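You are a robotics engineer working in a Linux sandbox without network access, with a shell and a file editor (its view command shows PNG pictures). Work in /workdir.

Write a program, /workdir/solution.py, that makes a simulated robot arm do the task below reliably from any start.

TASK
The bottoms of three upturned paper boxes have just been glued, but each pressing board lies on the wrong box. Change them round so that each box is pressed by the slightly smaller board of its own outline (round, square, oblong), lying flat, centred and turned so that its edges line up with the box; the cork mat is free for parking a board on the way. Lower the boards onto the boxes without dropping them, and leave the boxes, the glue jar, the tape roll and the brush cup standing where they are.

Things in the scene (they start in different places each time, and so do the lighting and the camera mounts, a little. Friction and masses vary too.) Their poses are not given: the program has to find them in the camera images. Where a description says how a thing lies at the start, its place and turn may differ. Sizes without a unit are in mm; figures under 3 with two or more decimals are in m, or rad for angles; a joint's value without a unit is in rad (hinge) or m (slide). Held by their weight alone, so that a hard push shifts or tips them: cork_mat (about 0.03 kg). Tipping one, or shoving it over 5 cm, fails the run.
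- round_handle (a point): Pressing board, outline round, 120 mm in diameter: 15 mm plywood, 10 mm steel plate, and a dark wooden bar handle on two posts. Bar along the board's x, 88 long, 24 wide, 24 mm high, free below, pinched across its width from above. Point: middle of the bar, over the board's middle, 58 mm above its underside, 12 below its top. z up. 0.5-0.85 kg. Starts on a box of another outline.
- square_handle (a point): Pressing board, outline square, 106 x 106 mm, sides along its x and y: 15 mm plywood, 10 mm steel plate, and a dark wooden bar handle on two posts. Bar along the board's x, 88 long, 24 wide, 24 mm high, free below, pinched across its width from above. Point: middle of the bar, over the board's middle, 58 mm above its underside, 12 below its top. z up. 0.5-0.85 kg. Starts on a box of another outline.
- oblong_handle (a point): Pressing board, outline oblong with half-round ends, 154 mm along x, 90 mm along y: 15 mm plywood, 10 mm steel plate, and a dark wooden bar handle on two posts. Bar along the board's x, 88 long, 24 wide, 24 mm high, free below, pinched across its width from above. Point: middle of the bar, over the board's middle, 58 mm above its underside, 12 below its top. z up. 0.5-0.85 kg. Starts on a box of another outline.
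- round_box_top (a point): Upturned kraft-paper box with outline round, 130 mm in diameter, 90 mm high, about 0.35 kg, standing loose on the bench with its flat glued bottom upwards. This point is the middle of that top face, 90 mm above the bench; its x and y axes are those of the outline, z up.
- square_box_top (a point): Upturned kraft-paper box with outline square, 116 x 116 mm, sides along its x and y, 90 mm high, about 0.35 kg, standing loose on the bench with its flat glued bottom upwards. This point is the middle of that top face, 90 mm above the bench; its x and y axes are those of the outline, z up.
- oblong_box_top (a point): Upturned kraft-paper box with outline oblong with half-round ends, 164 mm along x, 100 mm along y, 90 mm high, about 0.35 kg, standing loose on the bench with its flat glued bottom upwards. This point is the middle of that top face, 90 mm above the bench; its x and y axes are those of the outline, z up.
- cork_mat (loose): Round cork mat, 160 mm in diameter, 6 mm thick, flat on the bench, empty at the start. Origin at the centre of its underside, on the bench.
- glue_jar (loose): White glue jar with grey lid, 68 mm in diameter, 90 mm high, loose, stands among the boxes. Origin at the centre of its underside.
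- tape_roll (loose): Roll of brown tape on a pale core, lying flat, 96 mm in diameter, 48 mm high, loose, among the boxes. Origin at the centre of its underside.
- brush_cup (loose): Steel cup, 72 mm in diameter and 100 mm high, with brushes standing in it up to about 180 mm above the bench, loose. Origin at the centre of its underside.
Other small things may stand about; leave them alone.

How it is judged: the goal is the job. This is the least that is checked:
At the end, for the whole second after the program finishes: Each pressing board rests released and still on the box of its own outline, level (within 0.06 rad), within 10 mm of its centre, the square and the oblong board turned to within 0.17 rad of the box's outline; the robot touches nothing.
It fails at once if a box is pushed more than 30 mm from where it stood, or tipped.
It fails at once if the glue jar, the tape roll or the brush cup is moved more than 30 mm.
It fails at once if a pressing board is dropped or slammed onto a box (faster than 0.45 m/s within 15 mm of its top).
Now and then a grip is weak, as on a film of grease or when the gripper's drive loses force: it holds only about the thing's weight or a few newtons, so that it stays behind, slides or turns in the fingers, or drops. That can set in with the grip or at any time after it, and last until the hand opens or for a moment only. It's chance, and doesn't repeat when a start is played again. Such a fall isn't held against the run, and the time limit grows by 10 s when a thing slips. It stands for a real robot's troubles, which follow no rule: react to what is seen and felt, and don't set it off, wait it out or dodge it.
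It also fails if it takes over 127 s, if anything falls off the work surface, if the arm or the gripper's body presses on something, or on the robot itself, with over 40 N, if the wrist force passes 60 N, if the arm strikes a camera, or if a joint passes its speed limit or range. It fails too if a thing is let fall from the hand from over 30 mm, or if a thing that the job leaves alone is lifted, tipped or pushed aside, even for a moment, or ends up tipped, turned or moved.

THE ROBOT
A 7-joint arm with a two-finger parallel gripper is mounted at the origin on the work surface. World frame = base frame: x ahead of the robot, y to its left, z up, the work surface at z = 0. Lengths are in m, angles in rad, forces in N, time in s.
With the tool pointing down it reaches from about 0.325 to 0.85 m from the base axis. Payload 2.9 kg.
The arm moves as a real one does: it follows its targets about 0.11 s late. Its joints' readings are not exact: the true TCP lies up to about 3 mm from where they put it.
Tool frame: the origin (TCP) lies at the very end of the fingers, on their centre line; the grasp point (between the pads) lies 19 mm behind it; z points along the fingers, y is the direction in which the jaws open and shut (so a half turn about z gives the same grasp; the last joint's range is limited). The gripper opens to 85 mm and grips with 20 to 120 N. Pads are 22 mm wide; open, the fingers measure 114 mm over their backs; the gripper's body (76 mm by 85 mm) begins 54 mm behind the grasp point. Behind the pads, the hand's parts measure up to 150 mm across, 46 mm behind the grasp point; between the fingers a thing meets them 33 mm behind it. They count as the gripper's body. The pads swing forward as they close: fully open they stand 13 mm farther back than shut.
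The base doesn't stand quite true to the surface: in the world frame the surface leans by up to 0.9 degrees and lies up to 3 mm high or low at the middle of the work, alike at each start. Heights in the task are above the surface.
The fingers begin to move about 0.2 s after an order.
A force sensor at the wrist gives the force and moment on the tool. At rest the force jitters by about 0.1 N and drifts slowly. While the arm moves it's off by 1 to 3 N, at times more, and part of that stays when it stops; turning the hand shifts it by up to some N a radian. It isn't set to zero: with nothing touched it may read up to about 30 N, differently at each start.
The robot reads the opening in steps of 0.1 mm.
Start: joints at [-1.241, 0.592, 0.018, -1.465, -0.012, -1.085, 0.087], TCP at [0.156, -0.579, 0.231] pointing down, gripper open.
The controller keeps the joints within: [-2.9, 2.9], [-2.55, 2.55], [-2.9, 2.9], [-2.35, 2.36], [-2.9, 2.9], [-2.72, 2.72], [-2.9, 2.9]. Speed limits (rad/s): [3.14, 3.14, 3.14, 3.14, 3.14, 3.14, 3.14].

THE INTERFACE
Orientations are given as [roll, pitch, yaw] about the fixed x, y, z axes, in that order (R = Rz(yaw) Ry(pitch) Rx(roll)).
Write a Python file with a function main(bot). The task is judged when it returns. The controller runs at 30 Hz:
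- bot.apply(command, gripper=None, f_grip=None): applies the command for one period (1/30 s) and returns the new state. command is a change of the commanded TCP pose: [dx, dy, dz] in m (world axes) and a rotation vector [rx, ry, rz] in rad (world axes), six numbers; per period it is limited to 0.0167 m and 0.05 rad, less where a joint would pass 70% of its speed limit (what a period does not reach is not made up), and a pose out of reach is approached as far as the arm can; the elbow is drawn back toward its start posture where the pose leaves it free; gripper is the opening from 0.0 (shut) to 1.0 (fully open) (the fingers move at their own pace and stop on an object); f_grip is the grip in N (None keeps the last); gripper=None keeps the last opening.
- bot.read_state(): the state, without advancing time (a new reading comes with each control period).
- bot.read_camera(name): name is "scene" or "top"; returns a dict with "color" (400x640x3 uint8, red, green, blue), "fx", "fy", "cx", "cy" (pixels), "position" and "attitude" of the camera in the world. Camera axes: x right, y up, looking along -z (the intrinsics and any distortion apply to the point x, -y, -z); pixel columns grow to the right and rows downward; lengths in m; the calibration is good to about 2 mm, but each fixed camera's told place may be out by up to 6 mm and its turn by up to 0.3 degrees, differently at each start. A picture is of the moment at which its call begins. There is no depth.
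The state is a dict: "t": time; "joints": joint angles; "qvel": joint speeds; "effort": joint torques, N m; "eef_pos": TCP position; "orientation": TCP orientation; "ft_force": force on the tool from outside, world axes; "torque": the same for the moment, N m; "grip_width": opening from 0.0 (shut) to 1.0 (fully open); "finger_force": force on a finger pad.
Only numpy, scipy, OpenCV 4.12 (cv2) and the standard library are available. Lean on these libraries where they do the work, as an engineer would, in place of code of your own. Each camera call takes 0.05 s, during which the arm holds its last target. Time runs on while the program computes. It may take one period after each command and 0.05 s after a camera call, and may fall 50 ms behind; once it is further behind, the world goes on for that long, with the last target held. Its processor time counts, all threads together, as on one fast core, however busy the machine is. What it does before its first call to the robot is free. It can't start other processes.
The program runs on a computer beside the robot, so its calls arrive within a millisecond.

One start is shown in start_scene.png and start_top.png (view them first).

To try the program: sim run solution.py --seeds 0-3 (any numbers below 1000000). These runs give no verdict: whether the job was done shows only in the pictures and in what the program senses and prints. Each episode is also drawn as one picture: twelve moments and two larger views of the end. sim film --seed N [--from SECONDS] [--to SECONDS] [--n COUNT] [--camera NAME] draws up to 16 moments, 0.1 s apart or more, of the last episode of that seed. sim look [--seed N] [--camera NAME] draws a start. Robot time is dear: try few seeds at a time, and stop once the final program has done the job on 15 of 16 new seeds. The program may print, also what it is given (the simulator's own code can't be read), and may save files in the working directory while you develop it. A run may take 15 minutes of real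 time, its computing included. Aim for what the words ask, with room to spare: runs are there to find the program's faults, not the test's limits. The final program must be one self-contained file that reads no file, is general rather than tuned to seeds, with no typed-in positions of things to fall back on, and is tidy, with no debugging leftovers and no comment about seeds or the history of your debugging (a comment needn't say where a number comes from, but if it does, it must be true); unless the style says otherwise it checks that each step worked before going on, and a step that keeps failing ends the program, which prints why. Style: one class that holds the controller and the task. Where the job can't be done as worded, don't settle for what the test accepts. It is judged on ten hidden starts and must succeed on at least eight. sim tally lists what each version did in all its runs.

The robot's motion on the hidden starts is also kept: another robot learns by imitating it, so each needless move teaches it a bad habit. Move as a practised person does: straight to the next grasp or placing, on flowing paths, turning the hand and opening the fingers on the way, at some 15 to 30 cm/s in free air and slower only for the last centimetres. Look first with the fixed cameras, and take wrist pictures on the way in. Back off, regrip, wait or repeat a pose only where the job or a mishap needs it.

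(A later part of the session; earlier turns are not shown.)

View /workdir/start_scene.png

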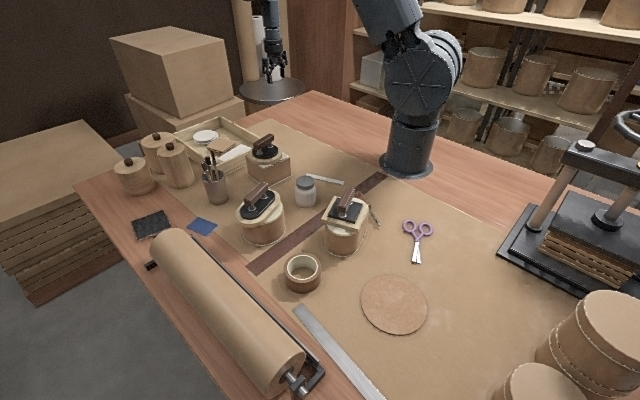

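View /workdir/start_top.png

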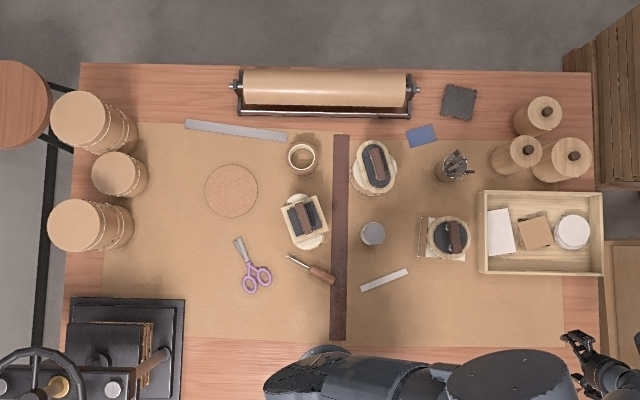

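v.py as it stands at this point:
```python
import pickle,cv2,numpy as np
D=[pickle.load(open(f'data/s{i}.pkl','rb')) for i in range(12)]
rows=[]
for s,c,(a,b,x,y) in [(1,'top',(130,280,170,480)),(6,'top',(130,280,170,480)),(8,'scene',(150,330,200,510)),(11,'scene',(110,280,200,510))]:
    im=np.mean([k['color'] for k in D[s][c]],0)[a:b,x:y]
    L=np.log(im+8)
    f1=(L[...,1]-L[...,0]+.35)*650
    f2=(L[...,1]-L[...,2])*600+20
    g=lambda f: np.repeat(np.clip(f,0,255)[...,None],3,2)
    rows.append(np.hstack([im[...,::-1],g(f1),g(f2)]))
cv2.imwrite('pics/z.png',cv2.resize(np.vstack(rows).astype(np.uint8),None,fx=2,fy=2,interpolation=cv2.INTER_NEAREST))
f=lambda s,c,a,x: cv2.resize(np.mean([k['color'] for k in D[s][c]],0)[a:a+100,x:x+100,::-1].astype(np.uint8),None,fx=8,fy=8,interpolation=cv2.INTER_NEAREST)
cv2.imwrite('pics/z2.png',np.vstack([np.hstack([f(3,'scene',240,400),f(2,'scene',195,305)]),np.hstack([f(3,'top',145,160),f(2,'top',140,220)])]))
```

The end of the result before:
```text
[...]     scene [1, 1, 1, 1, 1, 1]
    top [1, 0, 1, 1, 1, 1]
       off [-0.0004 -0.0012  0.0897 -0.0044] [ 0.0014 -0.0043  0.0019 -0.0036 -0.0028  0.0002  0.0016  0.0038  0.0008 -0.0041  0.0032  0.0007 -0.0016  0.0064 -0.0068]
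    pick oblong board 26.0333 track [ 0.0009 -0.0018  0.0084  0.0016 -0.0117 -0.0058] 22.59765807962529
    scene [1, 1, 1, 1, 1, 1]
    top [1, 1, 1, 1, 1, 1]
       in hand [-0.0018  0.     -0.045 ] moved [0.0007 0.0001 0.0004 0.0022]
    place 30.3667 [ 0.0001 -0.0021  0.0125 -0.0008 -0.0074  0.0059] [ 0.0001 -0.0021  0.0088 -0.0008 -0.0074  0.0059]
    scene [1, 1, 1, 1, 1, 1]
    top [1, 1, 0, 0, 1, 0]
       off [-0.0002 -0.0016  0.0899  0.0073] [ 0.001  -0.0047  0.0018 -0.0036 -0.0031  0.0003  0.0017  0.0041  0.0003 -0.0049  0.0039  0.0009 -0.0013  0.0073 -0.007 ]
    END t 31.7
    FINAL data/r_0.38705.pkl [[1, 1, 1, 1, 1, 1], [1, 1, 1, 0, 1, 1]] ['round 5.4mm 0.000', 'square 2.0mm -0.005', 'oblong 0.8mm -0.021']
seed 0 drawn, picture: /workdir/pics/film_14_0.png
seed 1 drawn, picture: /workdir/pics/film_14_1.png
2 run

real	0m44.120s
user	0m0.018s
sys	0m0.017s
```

```bash
cd /workdir; cat > lg.py <<'E'
import pickle,sys,numpy as np
np.set_printoptions(precision=1,suppress=True,linewidth=200)
d=pickle.load(open(sys.argv[1],'rb')); L=d['log']
cum=np.cumsum([l[0] for l in L],0)[:,:3]+L[0][2]['eef_pos']
for w in sys.argv[2:]:
  a,b=map(float,w.split('-'))
  for (c,g,s),p in zip(L,cum):
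    if a<=s['t']<=b: print('%.2f'%s['t'],p*1000,s['eef_pos']*1000,s['ft_force'],s['torque']*100,'g%.2f w%.1f ff%.1f'%(g,s['grip_width']*85,s['finger_force']))
  print()
E
python3 lg.py data/r_0.40460.pkl 0-1 3.2-4.5 7.2-8.7 15.1-16.4; python3 -c "import matplotlib"
```

View /workdir/pics/film_14_0.png

```text
0.79 [ 156.9 -577.8  225.2] [ 156.7 -578.   225.2] [ 2.4  4.3 -7.5] [13.5 -1.3  3.8] g0.68 w85.0 ff0.0
0.82 [ 157.3 -577.4  225.2] [ 156.7 -578.   225.2] [ 2.3  4.1 -7.4] [14.4 -1.6  3.7] g0.68 w85.0 ff0.0
0.86 [ 158.2 -576.6  225.2] [ 156.7 -578.   225.2] [ 2.5  4.  -7.2] [13.5 -1.6  4.5] g0.68 w85.0 ff0.0
0.89 [ 159.6 -575.2  225.2] [ 156.7 -578.   225.2] [ 2.5  4.1 -7.3] [13.7 -1.   3.5] g0.68 w85.0 ff0.0
0.93 [ 161.5 -573.3  225.2] [ 156.7 -578.   225.2] [ 2.4  4.1 -7.6] [13.2 -0.5  3.9] g0.68 w85.0 ff0.0
0.96 [ 164.1 -570.8  225.2] [ 156.9 -577.9  225.2] [ 1.   3.5 -7.5] [9.9 7.5 4.2] g0.68 w85.0 ff0.0
0.99 [ 167.2 -567.7  225.2] [ 158.1 -577.4  225.5] [ 1.3  3.9 -8.2] [9.4 8.2 4. ] g0.68 w81.7 ff0.0

3.23 [ 421.1 -317.8  128.8] [ 421.3 -319.   136.4] [ 3.   3.7 -7.1] [18.5 -4.9  5.4] g0.00 w29.9 ff0.0
3.26 [ 421.1 -317.8  128.8] [ 421.6 -319.2  136. ] [ 6.8  2.5 -5.3] [ -7.2 -72.3   6.3] g0.00 w24.9 ff1.4
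3.29 [ 421.1 -317.8  128.8] [ 422.  -319.4  136.3] [ 3.3  3.8 -9. ] [19.3 -8.9  5.7] g0.00 w22.6 ff78.4
3.33 [ 421.1 -317.8  128.8] [ 421.9 -319.4  136.2] [3.9 5.  6.3] [ 10.9 -71.6   4.3] g0.00 w22.6 ff80.8
3.36 [ 421.1 -317.8  128.8] [ 421.9 -319.4  136.2] [2.8 6.7 9.2] [ 56.1 -33.2   6.9] g0.00 w22.6 ff81.4
3.39 [ 421.1 -317.8  128.8] [ 421.9 -319.4  136.2] [3.9 5.6 5. ] [ 34.9 -49.4   8. ] g0.00 w22.6 ff80.7
3.42 [ 421.1 -317.8  128.8] [ 421.9 -319.4  136.2] [2.4 6.1 8.8] [ 40.8 -26.7   8.4] g0.00 w22.6 ff81.2
3.46 [ 421.1 -317.8  128.8] [ 421.9 -319.4  136.2] [2.6 6.6 8.8] [ 49.8 -29.1  11. ] g0.00 w22.6 ff81.3
3.49 [ 421.1 -317.8  128.8] [ 421.9 -319.4  136.2] [2.1 6.4 9.3] [ 44. -21.  13.] g0.00 w22.6 ff81.3
3.52 [ 421.1 -317.8  128.8] [ 421.9 -319.4  136.2] [ 1.8  6.6 10.4] [ 47.1 -14.   13.5] g0.00 w22.6 ff81.5
3.56 [ 421.1 -317.8  128.8] [ 421.9 -319.4  136.2] [ 1.6  6.7 10.9] [ 50.5 -11.8  15.5] g0.00 w22.6 ff81.5
3.59 [ 421.1 -317.8  128.8] [ 421.9 -319.4  136.2] [ 1.1  6.9 11.9] [50.  -3.  15.2] g0.00 w22.6 ff81.7
3.62 [ 421.1 -317.8  128.8] [ 421.9 -319.4  136.2] [ 0.9  7.  12.4] [52.1  0.8 17. ] g0.00 w22.6 ff81.7
3.66 [ 421.1 -317.8  128.8] [ 421.9 -319.4  136.2] [ 0.7  7.  13.2] [53.1  6.2 18.5] g0.00 w22.6 ff81.9
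3.74 [ 421.1 -317.8  128.8] [ 421.9 -319.4  136.2] [-0.   7.3 14.9] [58.8 18.3 21. ] g0.00 w22.6 ff82.1
3.83 [ 421.1 -317.8  128.8] [ 421.9 -319.4  136.2] [-0.4  7.5 15.7] [60.8 24.2 22.5] g0.00 w22.6 ff82.2
3.86 [ 421.1 -317.8  129. ] [ 421.9 -319.4  136.2] [-0.4  7.4 16.1] [59.8 27.6 22.4] g0.00 w22.6 ff82.3
3.89 [ 421.1 -317.8  129.7] [ 421.9 -319.4  136.2] [-0.5  7.5 16.2] [59.2 30.7 23. ] g0.00 w22.6 ff82.3
3.92 [ 421.1 -317.8  130.9] [ 421.9 -319.4  136.2] [-0.8  7.6 16.8] [61.6 33.9 24.3] g0.00 w22.6 ff82.4
3.96 [ 421.1 -317.8  132.8] [ 421.9 -319.4  136.2] [-0.8  7.6 17.3] [61.9 38.  25.8] g0.00 w22.6 ff82.4
3.99 [ 421.1 -317.8  135.6] [ 421.9 -319.4  136.2] [-1.   7.9 17.6] [62.  41.  27.3] g0.00 w22.6 ff82.5
4.03 [ 421.1 -317.8  139.1] [ 421.9 -319.4  136.2] [-0.5  9.  17.4] [87.9 25.5 27.8] g0.00 w22.6 ff82.5
4.06 [ 421.1 -317.8  143.5] [ 421.9 -319.4  136.2] [ 0.1  7.5 10.6] [62.2 17.2 23.6] g0.00 w22.6 ff81.8
4.09 [ 421.1 -317.8  148.6] [ 421.8 -319.1  136.3] [  6.4   1.5 -12. ] [-42.1 -85.7   3.1] g0.00 w22.6 ff78.6
4.12 [ 421.1 -317.8  154.5] [ 420.  -317.5  136.9] [  4.9   1.9 -16.6] [  3.3 -38.9   5. ] g0.00 w22.6 ff78.6
4.16 [ 421.1 -317.8  161.1] [ 416.8 -315.2  138.9] [  2.5   3.1 -18.2] [29.2 -2.   4.8] g0.00 w22.6 ff78.6
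4.19 [ 421.1 -317.8  168.6] [ 414.  -313.4  143. ] [  0.6   5.3 -17. ] [48.8 34.5  4.3] g0.00 w22.6 ff78.7
4.22 [ 421.1 -317.6  176.7] [ 413.1 -313.   148.7] [  1.    4.5 -15.7] [36.8 21.6  4.5] g0.00 w22.6 ff78.7
4.26 [ 421.2 -317.   185.3] [ 413.5 -313.5  155.5] [  2.4   3.2 -14.9] [15.  -0.8  4.5] g0.00 w22.6 ff78.7
4.29 [ 421.4 -315.9  194.2] [ 414.5 -314.   163.2] [  2.3   4.1 -15.4] [ 11.9 -10.1   5.4] g0.00 w22.6 ff78.8
4.33 [ 421.7 -313.9  203.1] [ 415.4 -314.3  171.6] [  2.3   4.2 -15. ] [ 14.5 -15.    4.2] g0.00 w22.6 ff78.8
4.36 [ 422.2 -310.8  211.7] [ 416.  -314.5  180.5] [  3.4   3.9 -15.6] [ 13.9 -21.9   4. ] g0.00 w22.6 ff78.8
4.39 [ 422.9 -306.5  219.7] [ 415.9 -314.5  189.6] [  1.7   3.7 -14.5] [-5.5 -9.1  4.1] g0.00 w22.6 ff78.8
4.42 [ 423.9 -301.1  226.9] [ 415.9 -313.6  198.6] [  0.4   1.4 -14. ] [-20.5   9.4   5.3] g0.00 w22.6 ff78.8
4.46 [ 425.  -294.6  233.1] [ 416.7 -310.9  207.3] [  2.3   2.1 -14.2] [-22.2  11.4   4.7] g0.00 w22.6 ff78.8
4.49 [ 426.2 -287.1  238.2] [ 418.2 -306.7  215.4] [  2.5   2.9 -13.5] [-13.   -1.8   5.4] g0.00 w22.6 ff78.8

7.22 [498.8 144.6  48.6] [498.9 143.9  58.4] [  2.8   4.6 -14.2] [21.8 -7.1  4.7] g0.00 w22.6 ff78.9
7.26 [498.8 144.6  47.7] [498.8 143.8  57.3] [  2.7   4.7 -14.5] [21.4 -6.3  4.9] g0.00 w22.6 ff78.9
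7.29 [498.8 144.6  46.9] [498.6 143.8  56.2] [  2.4   4.3 -14.4] [19.4 -5.6  4.9] g0.00 w22.6 ff78.9
7.33 [498.8 144.6  46.1] [498.5 143.7  55.2] [  3.1   4.3 -14.1] [19.5 -4.9  4.8] g0.00 w22.6 ff78.9
7.36 [498.8 144.6  45.2] [498.4 143.7  54.2] [  2.8   4.1 -14. ] [20.  -5.7  4.9] g0.00 w22.6 ff78.9
7.39 [498.8 144.6  44.4] [498.3 143.6  53.2] [  2.6   4.3 -13.4] [20.3 -6.7  5.6] g0.00 w22.6 ff78.9
7.42 [498.8 144.6  43.6] [498.2 143.5  52.3] [  2.3   4.4 -14.3] [19.4 -6.3  4.4] g0.00 w22.6 ff78.9
7.46 [498.8 144.6  42.7] [498.2 143.5  51.4] [  2.7   4.5 -14.2] [19.6 -6.1  5.5] g0.00 w22.6 ff78.9
7.49 [498.8 144.6  41.9] [498.1 143.5  50.5] [  2.8   4.4 -13.8] [19.8 -5.9  5.7] g0.00 w22.6 ff78.9
7.53 [498.8 144.6  41.2] [498.1 143.4  49.6] [  3.1   4.5 -14.2] [20.6 -7.5  5.6] g0.00 w22.6 ff78.9
7.56 [498.8 144.6  40.7] [497.9 143.3  48.9] [-2.7  5.9  4. ] [46.8 36.9  7.2] g0.00 w22.6 ff81.6
7.59 [498.8 144.6  40.7] [497.9 143.3  48.8] [-4.5  6.1  8.1] [47.9 88.2  6.3] g0.00 w22.6 ff81.9
7.62 [498.8 144.6  40.7] [497.7 143.3  48.7] [-6.8  8.  20.7] [77.1 94.3  5.9] g0.00 w22.6 ff84.0
7.66 [498.8 144.6  40.7] [497.8 143.3  48.7] [-8.   8.3 25.2] [ 83.3 135.5   4.8] g0.00 w22.6 ff84.3
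7.69 [498.8 144.6  40.7] [497.7 143.3  48.7] [-6.1  8.7 22. ] [ 90.1 101.7   5.1] g0.00 w22.6 ff83.9
7.72 [498.8 144.6  40.7] [497.7 143.3  48.7] [-6.3  8.1 22.9] [83.3 98.1  3.9] g0.00 w22.6 ff84.0
7.76 [498.8 144.6  40.7] [497.7 143.3  48.7] [-5.   8.6 20.2] [88.8 77.4  4.4] g0.00 w22.6 ff83.7
7.84 [498.8 144.6  40.7] [497.7 143.3  48.7] [-3.4  8.2 17.4] [83.1 47.8  4.4] g0.00 w22.6 ff83.3
7.92 [498.8 144.6  40.7] [497.7 143.3  48.7] [-2.6  8.2 15.8] [81.4 32.5  5. ] g0.00 w22.6 ff83.1
7.96 [498.8 144.6  40.7] [497.7 143.3  48.7] [-2.5  8.1 15.5] [82.  29.9  3.8] g0.68 w22.6 ff83.1
7.99 [498.8 144.6  40.7] [497.7 143.3  48.7] [-2.1  8.  14.5] [82.6 22.   3.6] g0.68 w22.6 ff83.0
8.03 [498.8 144.6  40.7] [497.7 143.3  48.7] [-1.5  7.9 13.4] [80.4 12.2  4. ] g0.68 w22.6 ff82.8
8.06 [498.8 144.6  40.7] [497.7 143.3  48.7] [-0.9  8.1 12.2] [80.4  1.4  4.4] g0.68 w22.6 ff82.6
8.09 [498.8 144.6  40.7] [497.7 143.3  48.7] [-1.8  8.2 13.4] [79.2 20.9  4.2] g0.68 w22.6 ff82.8
8.12 [498.8 144.6  40.7] [497.7 143.3  48.7] [-2.2  7.9 12.1] [75.7 30.9  4.2] g0.68 w22.6 ff82.6
8.16 [498.8 144.6  40.7] [497.7 143.2  48.3] [ 2.7  4.5 -6.6] [22.  -6.6  5. ] g0.68 w26.2 ff0.0
8.19 [498.8 144.6  40.7] [497.1 142.8  47.5] [ 2.8  4.8 -7.3] [20.9 -5.3  5.3] g0.68 w30.9 ff0.0
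8.22 [498.8 144.6  40.7] [496.6 142.5  47. ] [ 2.2  4.2 -7.2] [19.1 -1.   4.9] g0.68 w35.8 ff0.0
8.26 [498.8 144.6  40.7] [496.6 142.4  46.8] [ 2.9  4.1 -6.9] [20.2 -4.8  4.2] g0.68 w40.8 ff0.0
8.29 [498.8 144.6  40.7] [496.6 142.5  46.6] [ 3.2  4.5 -6.8] [21.8 -7.7  4.5] g0.68 w45.7 ff0.0
8.32 [498.8 144.6  40.7] [496.2 142.4  46.3] [ 2.6  3.6 -6.7] [20.2 -4.3  4.8] g0.68 w50.7 ff0.0
8.36 [498.8 144.6  40.7] [495.8 142.2  46. ] [ 2.2  3.5 -7.2] [19.7 -2.7  4.2] g0.68 w55.6 ff0.0
8.39 [498.8 144.6  40.7] [495.7 142.2  45.9] [ 2.5  4.  -7. ] [20.2 -4.7  4.3] g0.68 w57.8 ff0.0
8.43 [498.8 144.6  40.9] [495.8 142.3  45.9] [ 2.8  4.2 -7. ] [20.4 -6.7  4.8] g0.68 w58.0 ff0.0
8.46 [498.8 144.6  41.5] [495.7 142.2  45.9] [ 2.6  4.3 -7. ] [21.1 -4.7  5.2] g0.68 w58.0 ff0.0
8.49 [498.8 144.6  42.7] [495.5 142.1  45.9] [ 2.7  4.2 -7.1] [20.1 -4.4  4.8] g0.68 w58.0 ff0.0
8.53 [498.8 144.6  44.7] [495.5 142.1  45.9] [ 2.5  4.3 -7.2] [20.3 -5.   4.5] g0.68 w58.0 ff0.0
8.56 [498.8 144.6  47.4] [495.5 142.1  46. ] [ 2.8  4.3 -7. ] [21.  -5.5  5. ] g0.68 w58.0 ff0.0
8.59 [498.8 144.6  51. ] [495.6 142.   46.1] [ 2.1  4.  -7.5] [18.3 -0.2  5.4] g0.68 w58.0 ff0.0
8.62 [498.8 144.6  55.3] [496.1 142.1  46.5] [ 3.3  3.6 -8.3] [20.6 -9.7  4.8] g0.68 w58.0 ff0.0
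8.66 [498.8 144.6  60.4] [495.8 142.1  47.5] [ 3.4  3.5 -9.4] [ 23.9 -11.9   4.7] g0.68 w58.0 ff0.0
8.69 [498.8 144.6  66.3] [494.6 141.7  50. ] [ 2.2  3.9 -9.3] [21.1 -3.2  4.9] g0.68 w58.0 ff0.0

15.12 [ 422.5 -326.   135.1] [ 422.9 -327.3  145.8] [  2.    4.4 -12.9] [14.5 -2.2  4.9] g0.00 w22.6 ff79.6
15.16 [ 422.5 -326.   134.3] [ 422.8 -327.2  144.8] [  1.9   4.4 -13.3] [14.3 -2.1  5.5] g0.00 w22.6 ff79.6
15.19 [ 422.5 -326.   133.4] [ 422.7 -327.1  143.6] [  3.    4.5 -12.8] [15.2 -2.9  5.4] g0.00 w22.6 ff79.6
15.22 [ 422.5 -326.   132.6] [ 422.6 -327.   142.5] [  2.6   4.5 -13. ] [15.  -3.1  5.3] g0.00 w22.6 ff79.6
15.26 [ 422.5 -326.   131.8] [ 422.5 -326.8  141.3] [  2.4   4.2 -13.5] [15.  -2.4  4.4] g0.00 w22.6 ff79.6
15.29 [ 422.5 -326.   130.9] [ 422.4 -326.7  140.2] [  2.5   4.6 -13.6] [14.4 -3.   4.3] g0.00 w22.6 ff79.5
15.32 [ 422.5 -326.   130.1] [ 422.3 -326.5  139.1] [  2.2   4.4 -13.7] [14.9 -2.   4.3] g0.00 w22.6 ff79.5
15.36 [ 422.5 -326.   129.3] [ 422.3 -326.4  138.1] [  2.8   3.9 -13.7] [15.5 -2.1  4.8] g0.00 w22.6 ff79.5
15.39 [ 422.5 -326.   128.4] [ 422.3 -326.2  137.5] [-0.2 12.7  8.6] [116.8  27.3   5.6] g0.00 w22.6 ff83.0
15.43 [ 422.5 -326.   128.4] [ 422.5 -326.7  137.5] [2.  9.5 8.6] [89.1 -3.9  1. ] g0.00 w22.6 ff82.6
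15.46 [ 422.5 -326.   128.4] [ 422.5 -326.8  137.5] [-0.9 15.4 25. ] [187.6  43.3  -0.2] g0.00 w22.6 ff84.9
15.49 [ 422.5 -326.   128.4] [ 422.6 -327.   137.4] [-1.2 14.3 24.2] [174.2  47.8  -0.1] g0.00 w22.6 ff84.9
15.53 [ 422.5 -326.   128.4] [ 422.6 -327.   137.4] [-1.5 15.1 26.1] [189.9  52.2  -0.1] g0.00 w22.6 ff84.9
15.56 [ 422.5 -326.   128.4] [ 422.6 -327.   137.4] [-2.1 15.9 30. ] [207.   60.7   0.5] g0.00 w22.6 ff85.4
15.59 [ 422.5 -326.   128.4] [ 422.6 -326.9  137.4] [-2.1 16.3 31.2] [211.8  58.    0.1] g0.00 w22.6 ff85.7
15.68 [ 422.5 -326.   128.4] [ 422.6 -327.   137.4] [-2.2 17.5 36. ] [235.   63.3  -1.6] g0.00 w22.6 ff86.4
15.76 [ 422.5 -326.   128.4] [ 422.6 -327.   137.4] [-2.4 18.3 38.4] [248.3  66.6  -0.8] g0.00 w22.6 ff86.7
15.79 [ 422.5 -326.   128.4] [ 422.6 -326.9  137.4] [-2.6 18.5 39.1] [250.7  68.3  -0.5] g0.68 w22.6 ff86.8
15.82 [ 422.5 -326.   128.4] [ 422.6 -327.   137.4] [-2.9 18.7 40.2] [255.6  68.6  -0.3] g0.68 w22.6 ff87.0
15.86 [ 422.5 -326.   128.4] [ 422.6 -327.   137.4] [-2.9 19.1 41.7] [264.4  69.4  -0.9] g0.68 w22.6 ff87.2
15.89 [ 422.5 -326.   128.4] [ 422.6 -327.   137.4] [-3.  19.5 43.5] [271.   71.4  -1.4] g0.68 w22.6 ff87.4
15.93 [ 422.5 -326.   128.4] [ 422.6 -327.   137.4] [-3.2 20.  45.2] [279.7  73.1  -1.8] g0.68 w22.6 ff87.7
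15.96 [ 422.5 -326.   128.4] [ 422.6 -327.   137.4] [-3.4 20.5 47.2] [288.7  74.5  -1.4] g0.68 w22.6 ff88.0
15.99 [ 422.5 -326.   128.4] [ 422.9 -327.5  136.2] [ 4.8  1.7 -6.1] [ -4.2 -26.8   5. ] g0.68 w26.1 ff0.0
16.02 [ 422.5 -326.   128.4] [ 422.2 -327.   133.9] [ 3.8  2.8 -8.7] [ 11.4 -12.    4.9] g0.68 w30.8 ff0.0
16.06 [ 422.5 -326.   128.4] [ 421.6 -326.6  132.9] [ 2.5  4.4 -9.4] [21.5  0.9  4.3] g0.68 w35.8 ff0.0
16.09 [ 422.5 -326.   128.4] [ 421.8 -326.7  133.7] [ 2.2  5.3 -7.3] [24.6  3.7  5.3] g0.68 w40.7 ff0.0
16.12 [ 422.5 -326.   128.4] [ 422.4 -327.4  134.7] [ 3.2  4.2 -6. ] [17.3 -6.   4.6] g0.68 w45.7 ff0.0
16.16 [ 422.5 -326.   128.4] [ 422.4 -327.6  134.5] [ 3.2  3.9 -6.3] [15.2 -8.7  4.6] g0.68 w50.6 ff0.0
16.19 [ 422.5 -326.   128.4] [ 421.6 -327.2  133.5] [ 2.8  4.4 -8.2] [20.5 -0.4  4.4] g0.68 w55.5 ff0.0
16.23 [ 422.5 -326.   128.4] [ 421.3 -327.   133.1] [ 2.2  4.6 -8.3] [20.8  1.   5.1] g0.68 w57.8 ff0.0
16.26 [ 422.5 -326.   128.7] [ 421.6 -327.2  133.5] [ 2.9  4.  -7.2] [17.4 -4.6  4.7] g0.68 w58.0 ff0.0
16.29 [ 422.5 -326.   129.3] [ 421.7 -327.3  133.8] [ 2.6  4.2 -6.5] [18.2 -3.9  5.1] g0.68 w58.0 ff0.0
16.32 [ 422.5 -326.   130.5] [ 421.6 -327.3  133.6] [ 2.5  4.3 -6.7] [19.2 -2.8  4.9] g0.68 w58.0 ff0.0
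16.36 [ 422.5 -326.   132.4] [ 421.3 -327.2  133.1] [ 2.5  4.1 -7.5] [19.3 -2.1  4.4] g0.68 w58.0 ff0.0
16.39 [ 422.5 -326.   135.2] [ 421.2 -327.2  133. ] [ 1.9  4.4 -7.5] [20.4 -0.8  5.1] g0.68 w58.0 ff0.0

Traceback (most recent call last):
  File "<string>", line 1, in <module>
    import matplotlib
ModuleNotFoundError: No module named 'matplotlib'
```

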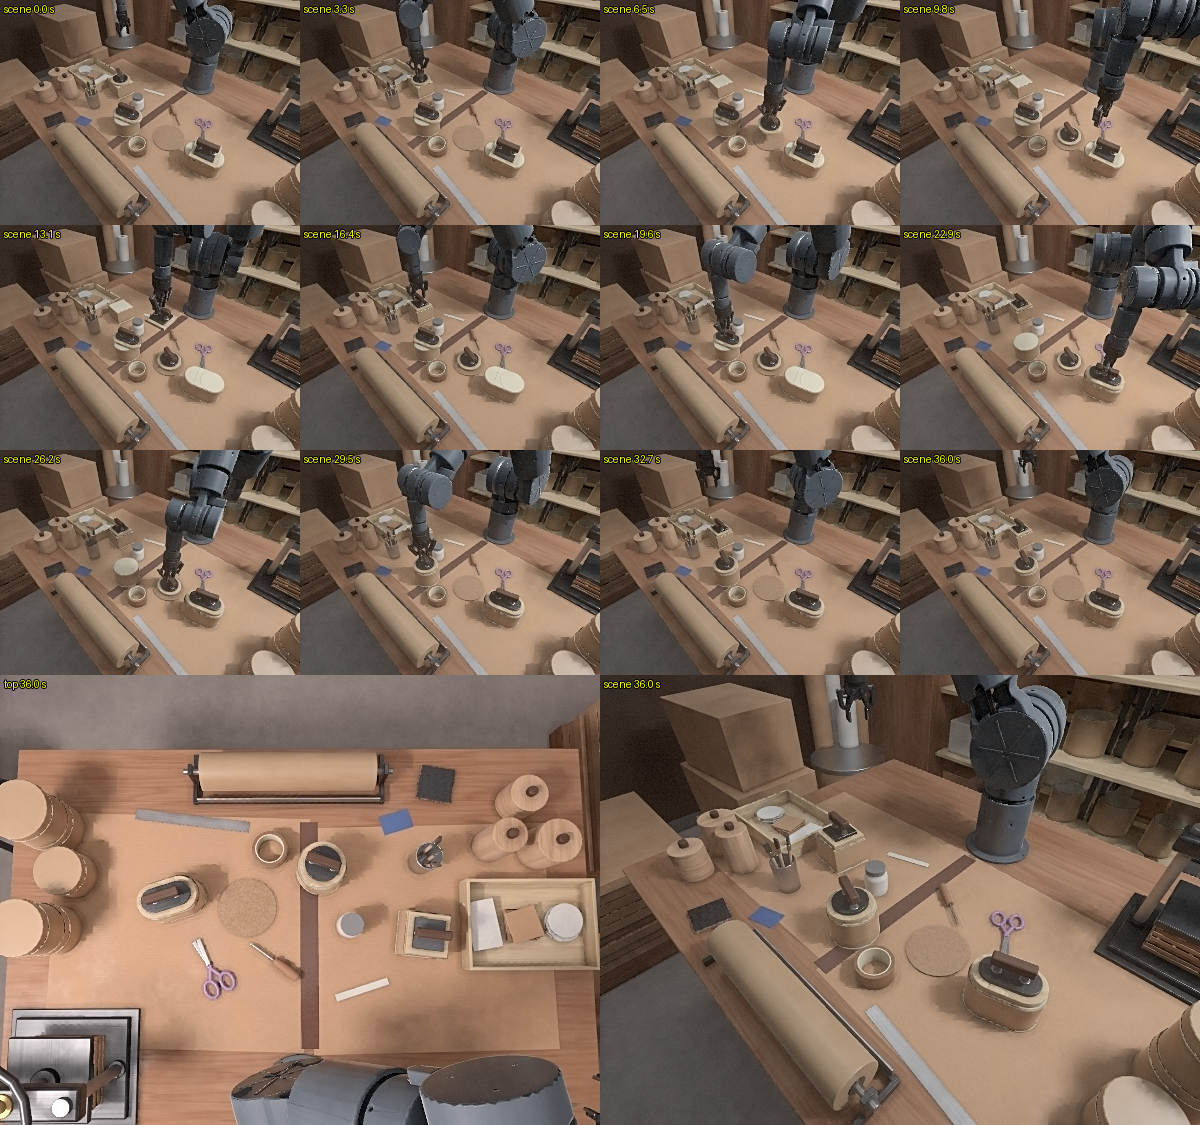

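```bash
cd /workdir; cat > rp.py <<'E'
import pickle,sys,numpy as np,cv2,solution as S,off
d=pickle.load(open(sys.argv[1],'rb')); P=d['pics']; k=int(sys.argv[2])
class B:
    def read_state(s): return P[0][2]
    def read_camera(s,n): return s.p
b=B(); c=S.BoardChanger(b)
for t in c.things: t.found=True
ims=[]
for i,(n,p,st,m) in enumerate(P):
    b.p=p; c.state=st; c.mean=P[min(max(i+1,2),len(P)-1)][3].copy(); v=c.photograph(n)
    im=off.crop(c,v,p['color'],[c.things[k]]+c.things[:3],4,44)
    r=c.measure(v,c.things[k],c.pose(c.things[k]),2)
    cv2.putText(im,'%.1f %s'%(st['t'],None if r is None else (str(r[0].round(2)))),(3,15),0,.5,(255,255,255)); ims.append(im)
while len(ims)%5: ims.append(ims[0]*0)
cv2.imwrite('pics/z.png',np.vstack([np.hstack(ims[i:i+5]) for i in range(0,len(ims),5)]))
E
python3 rp.py data/r_0.38705.pkl 3
```

View /workdir/pics/z.png

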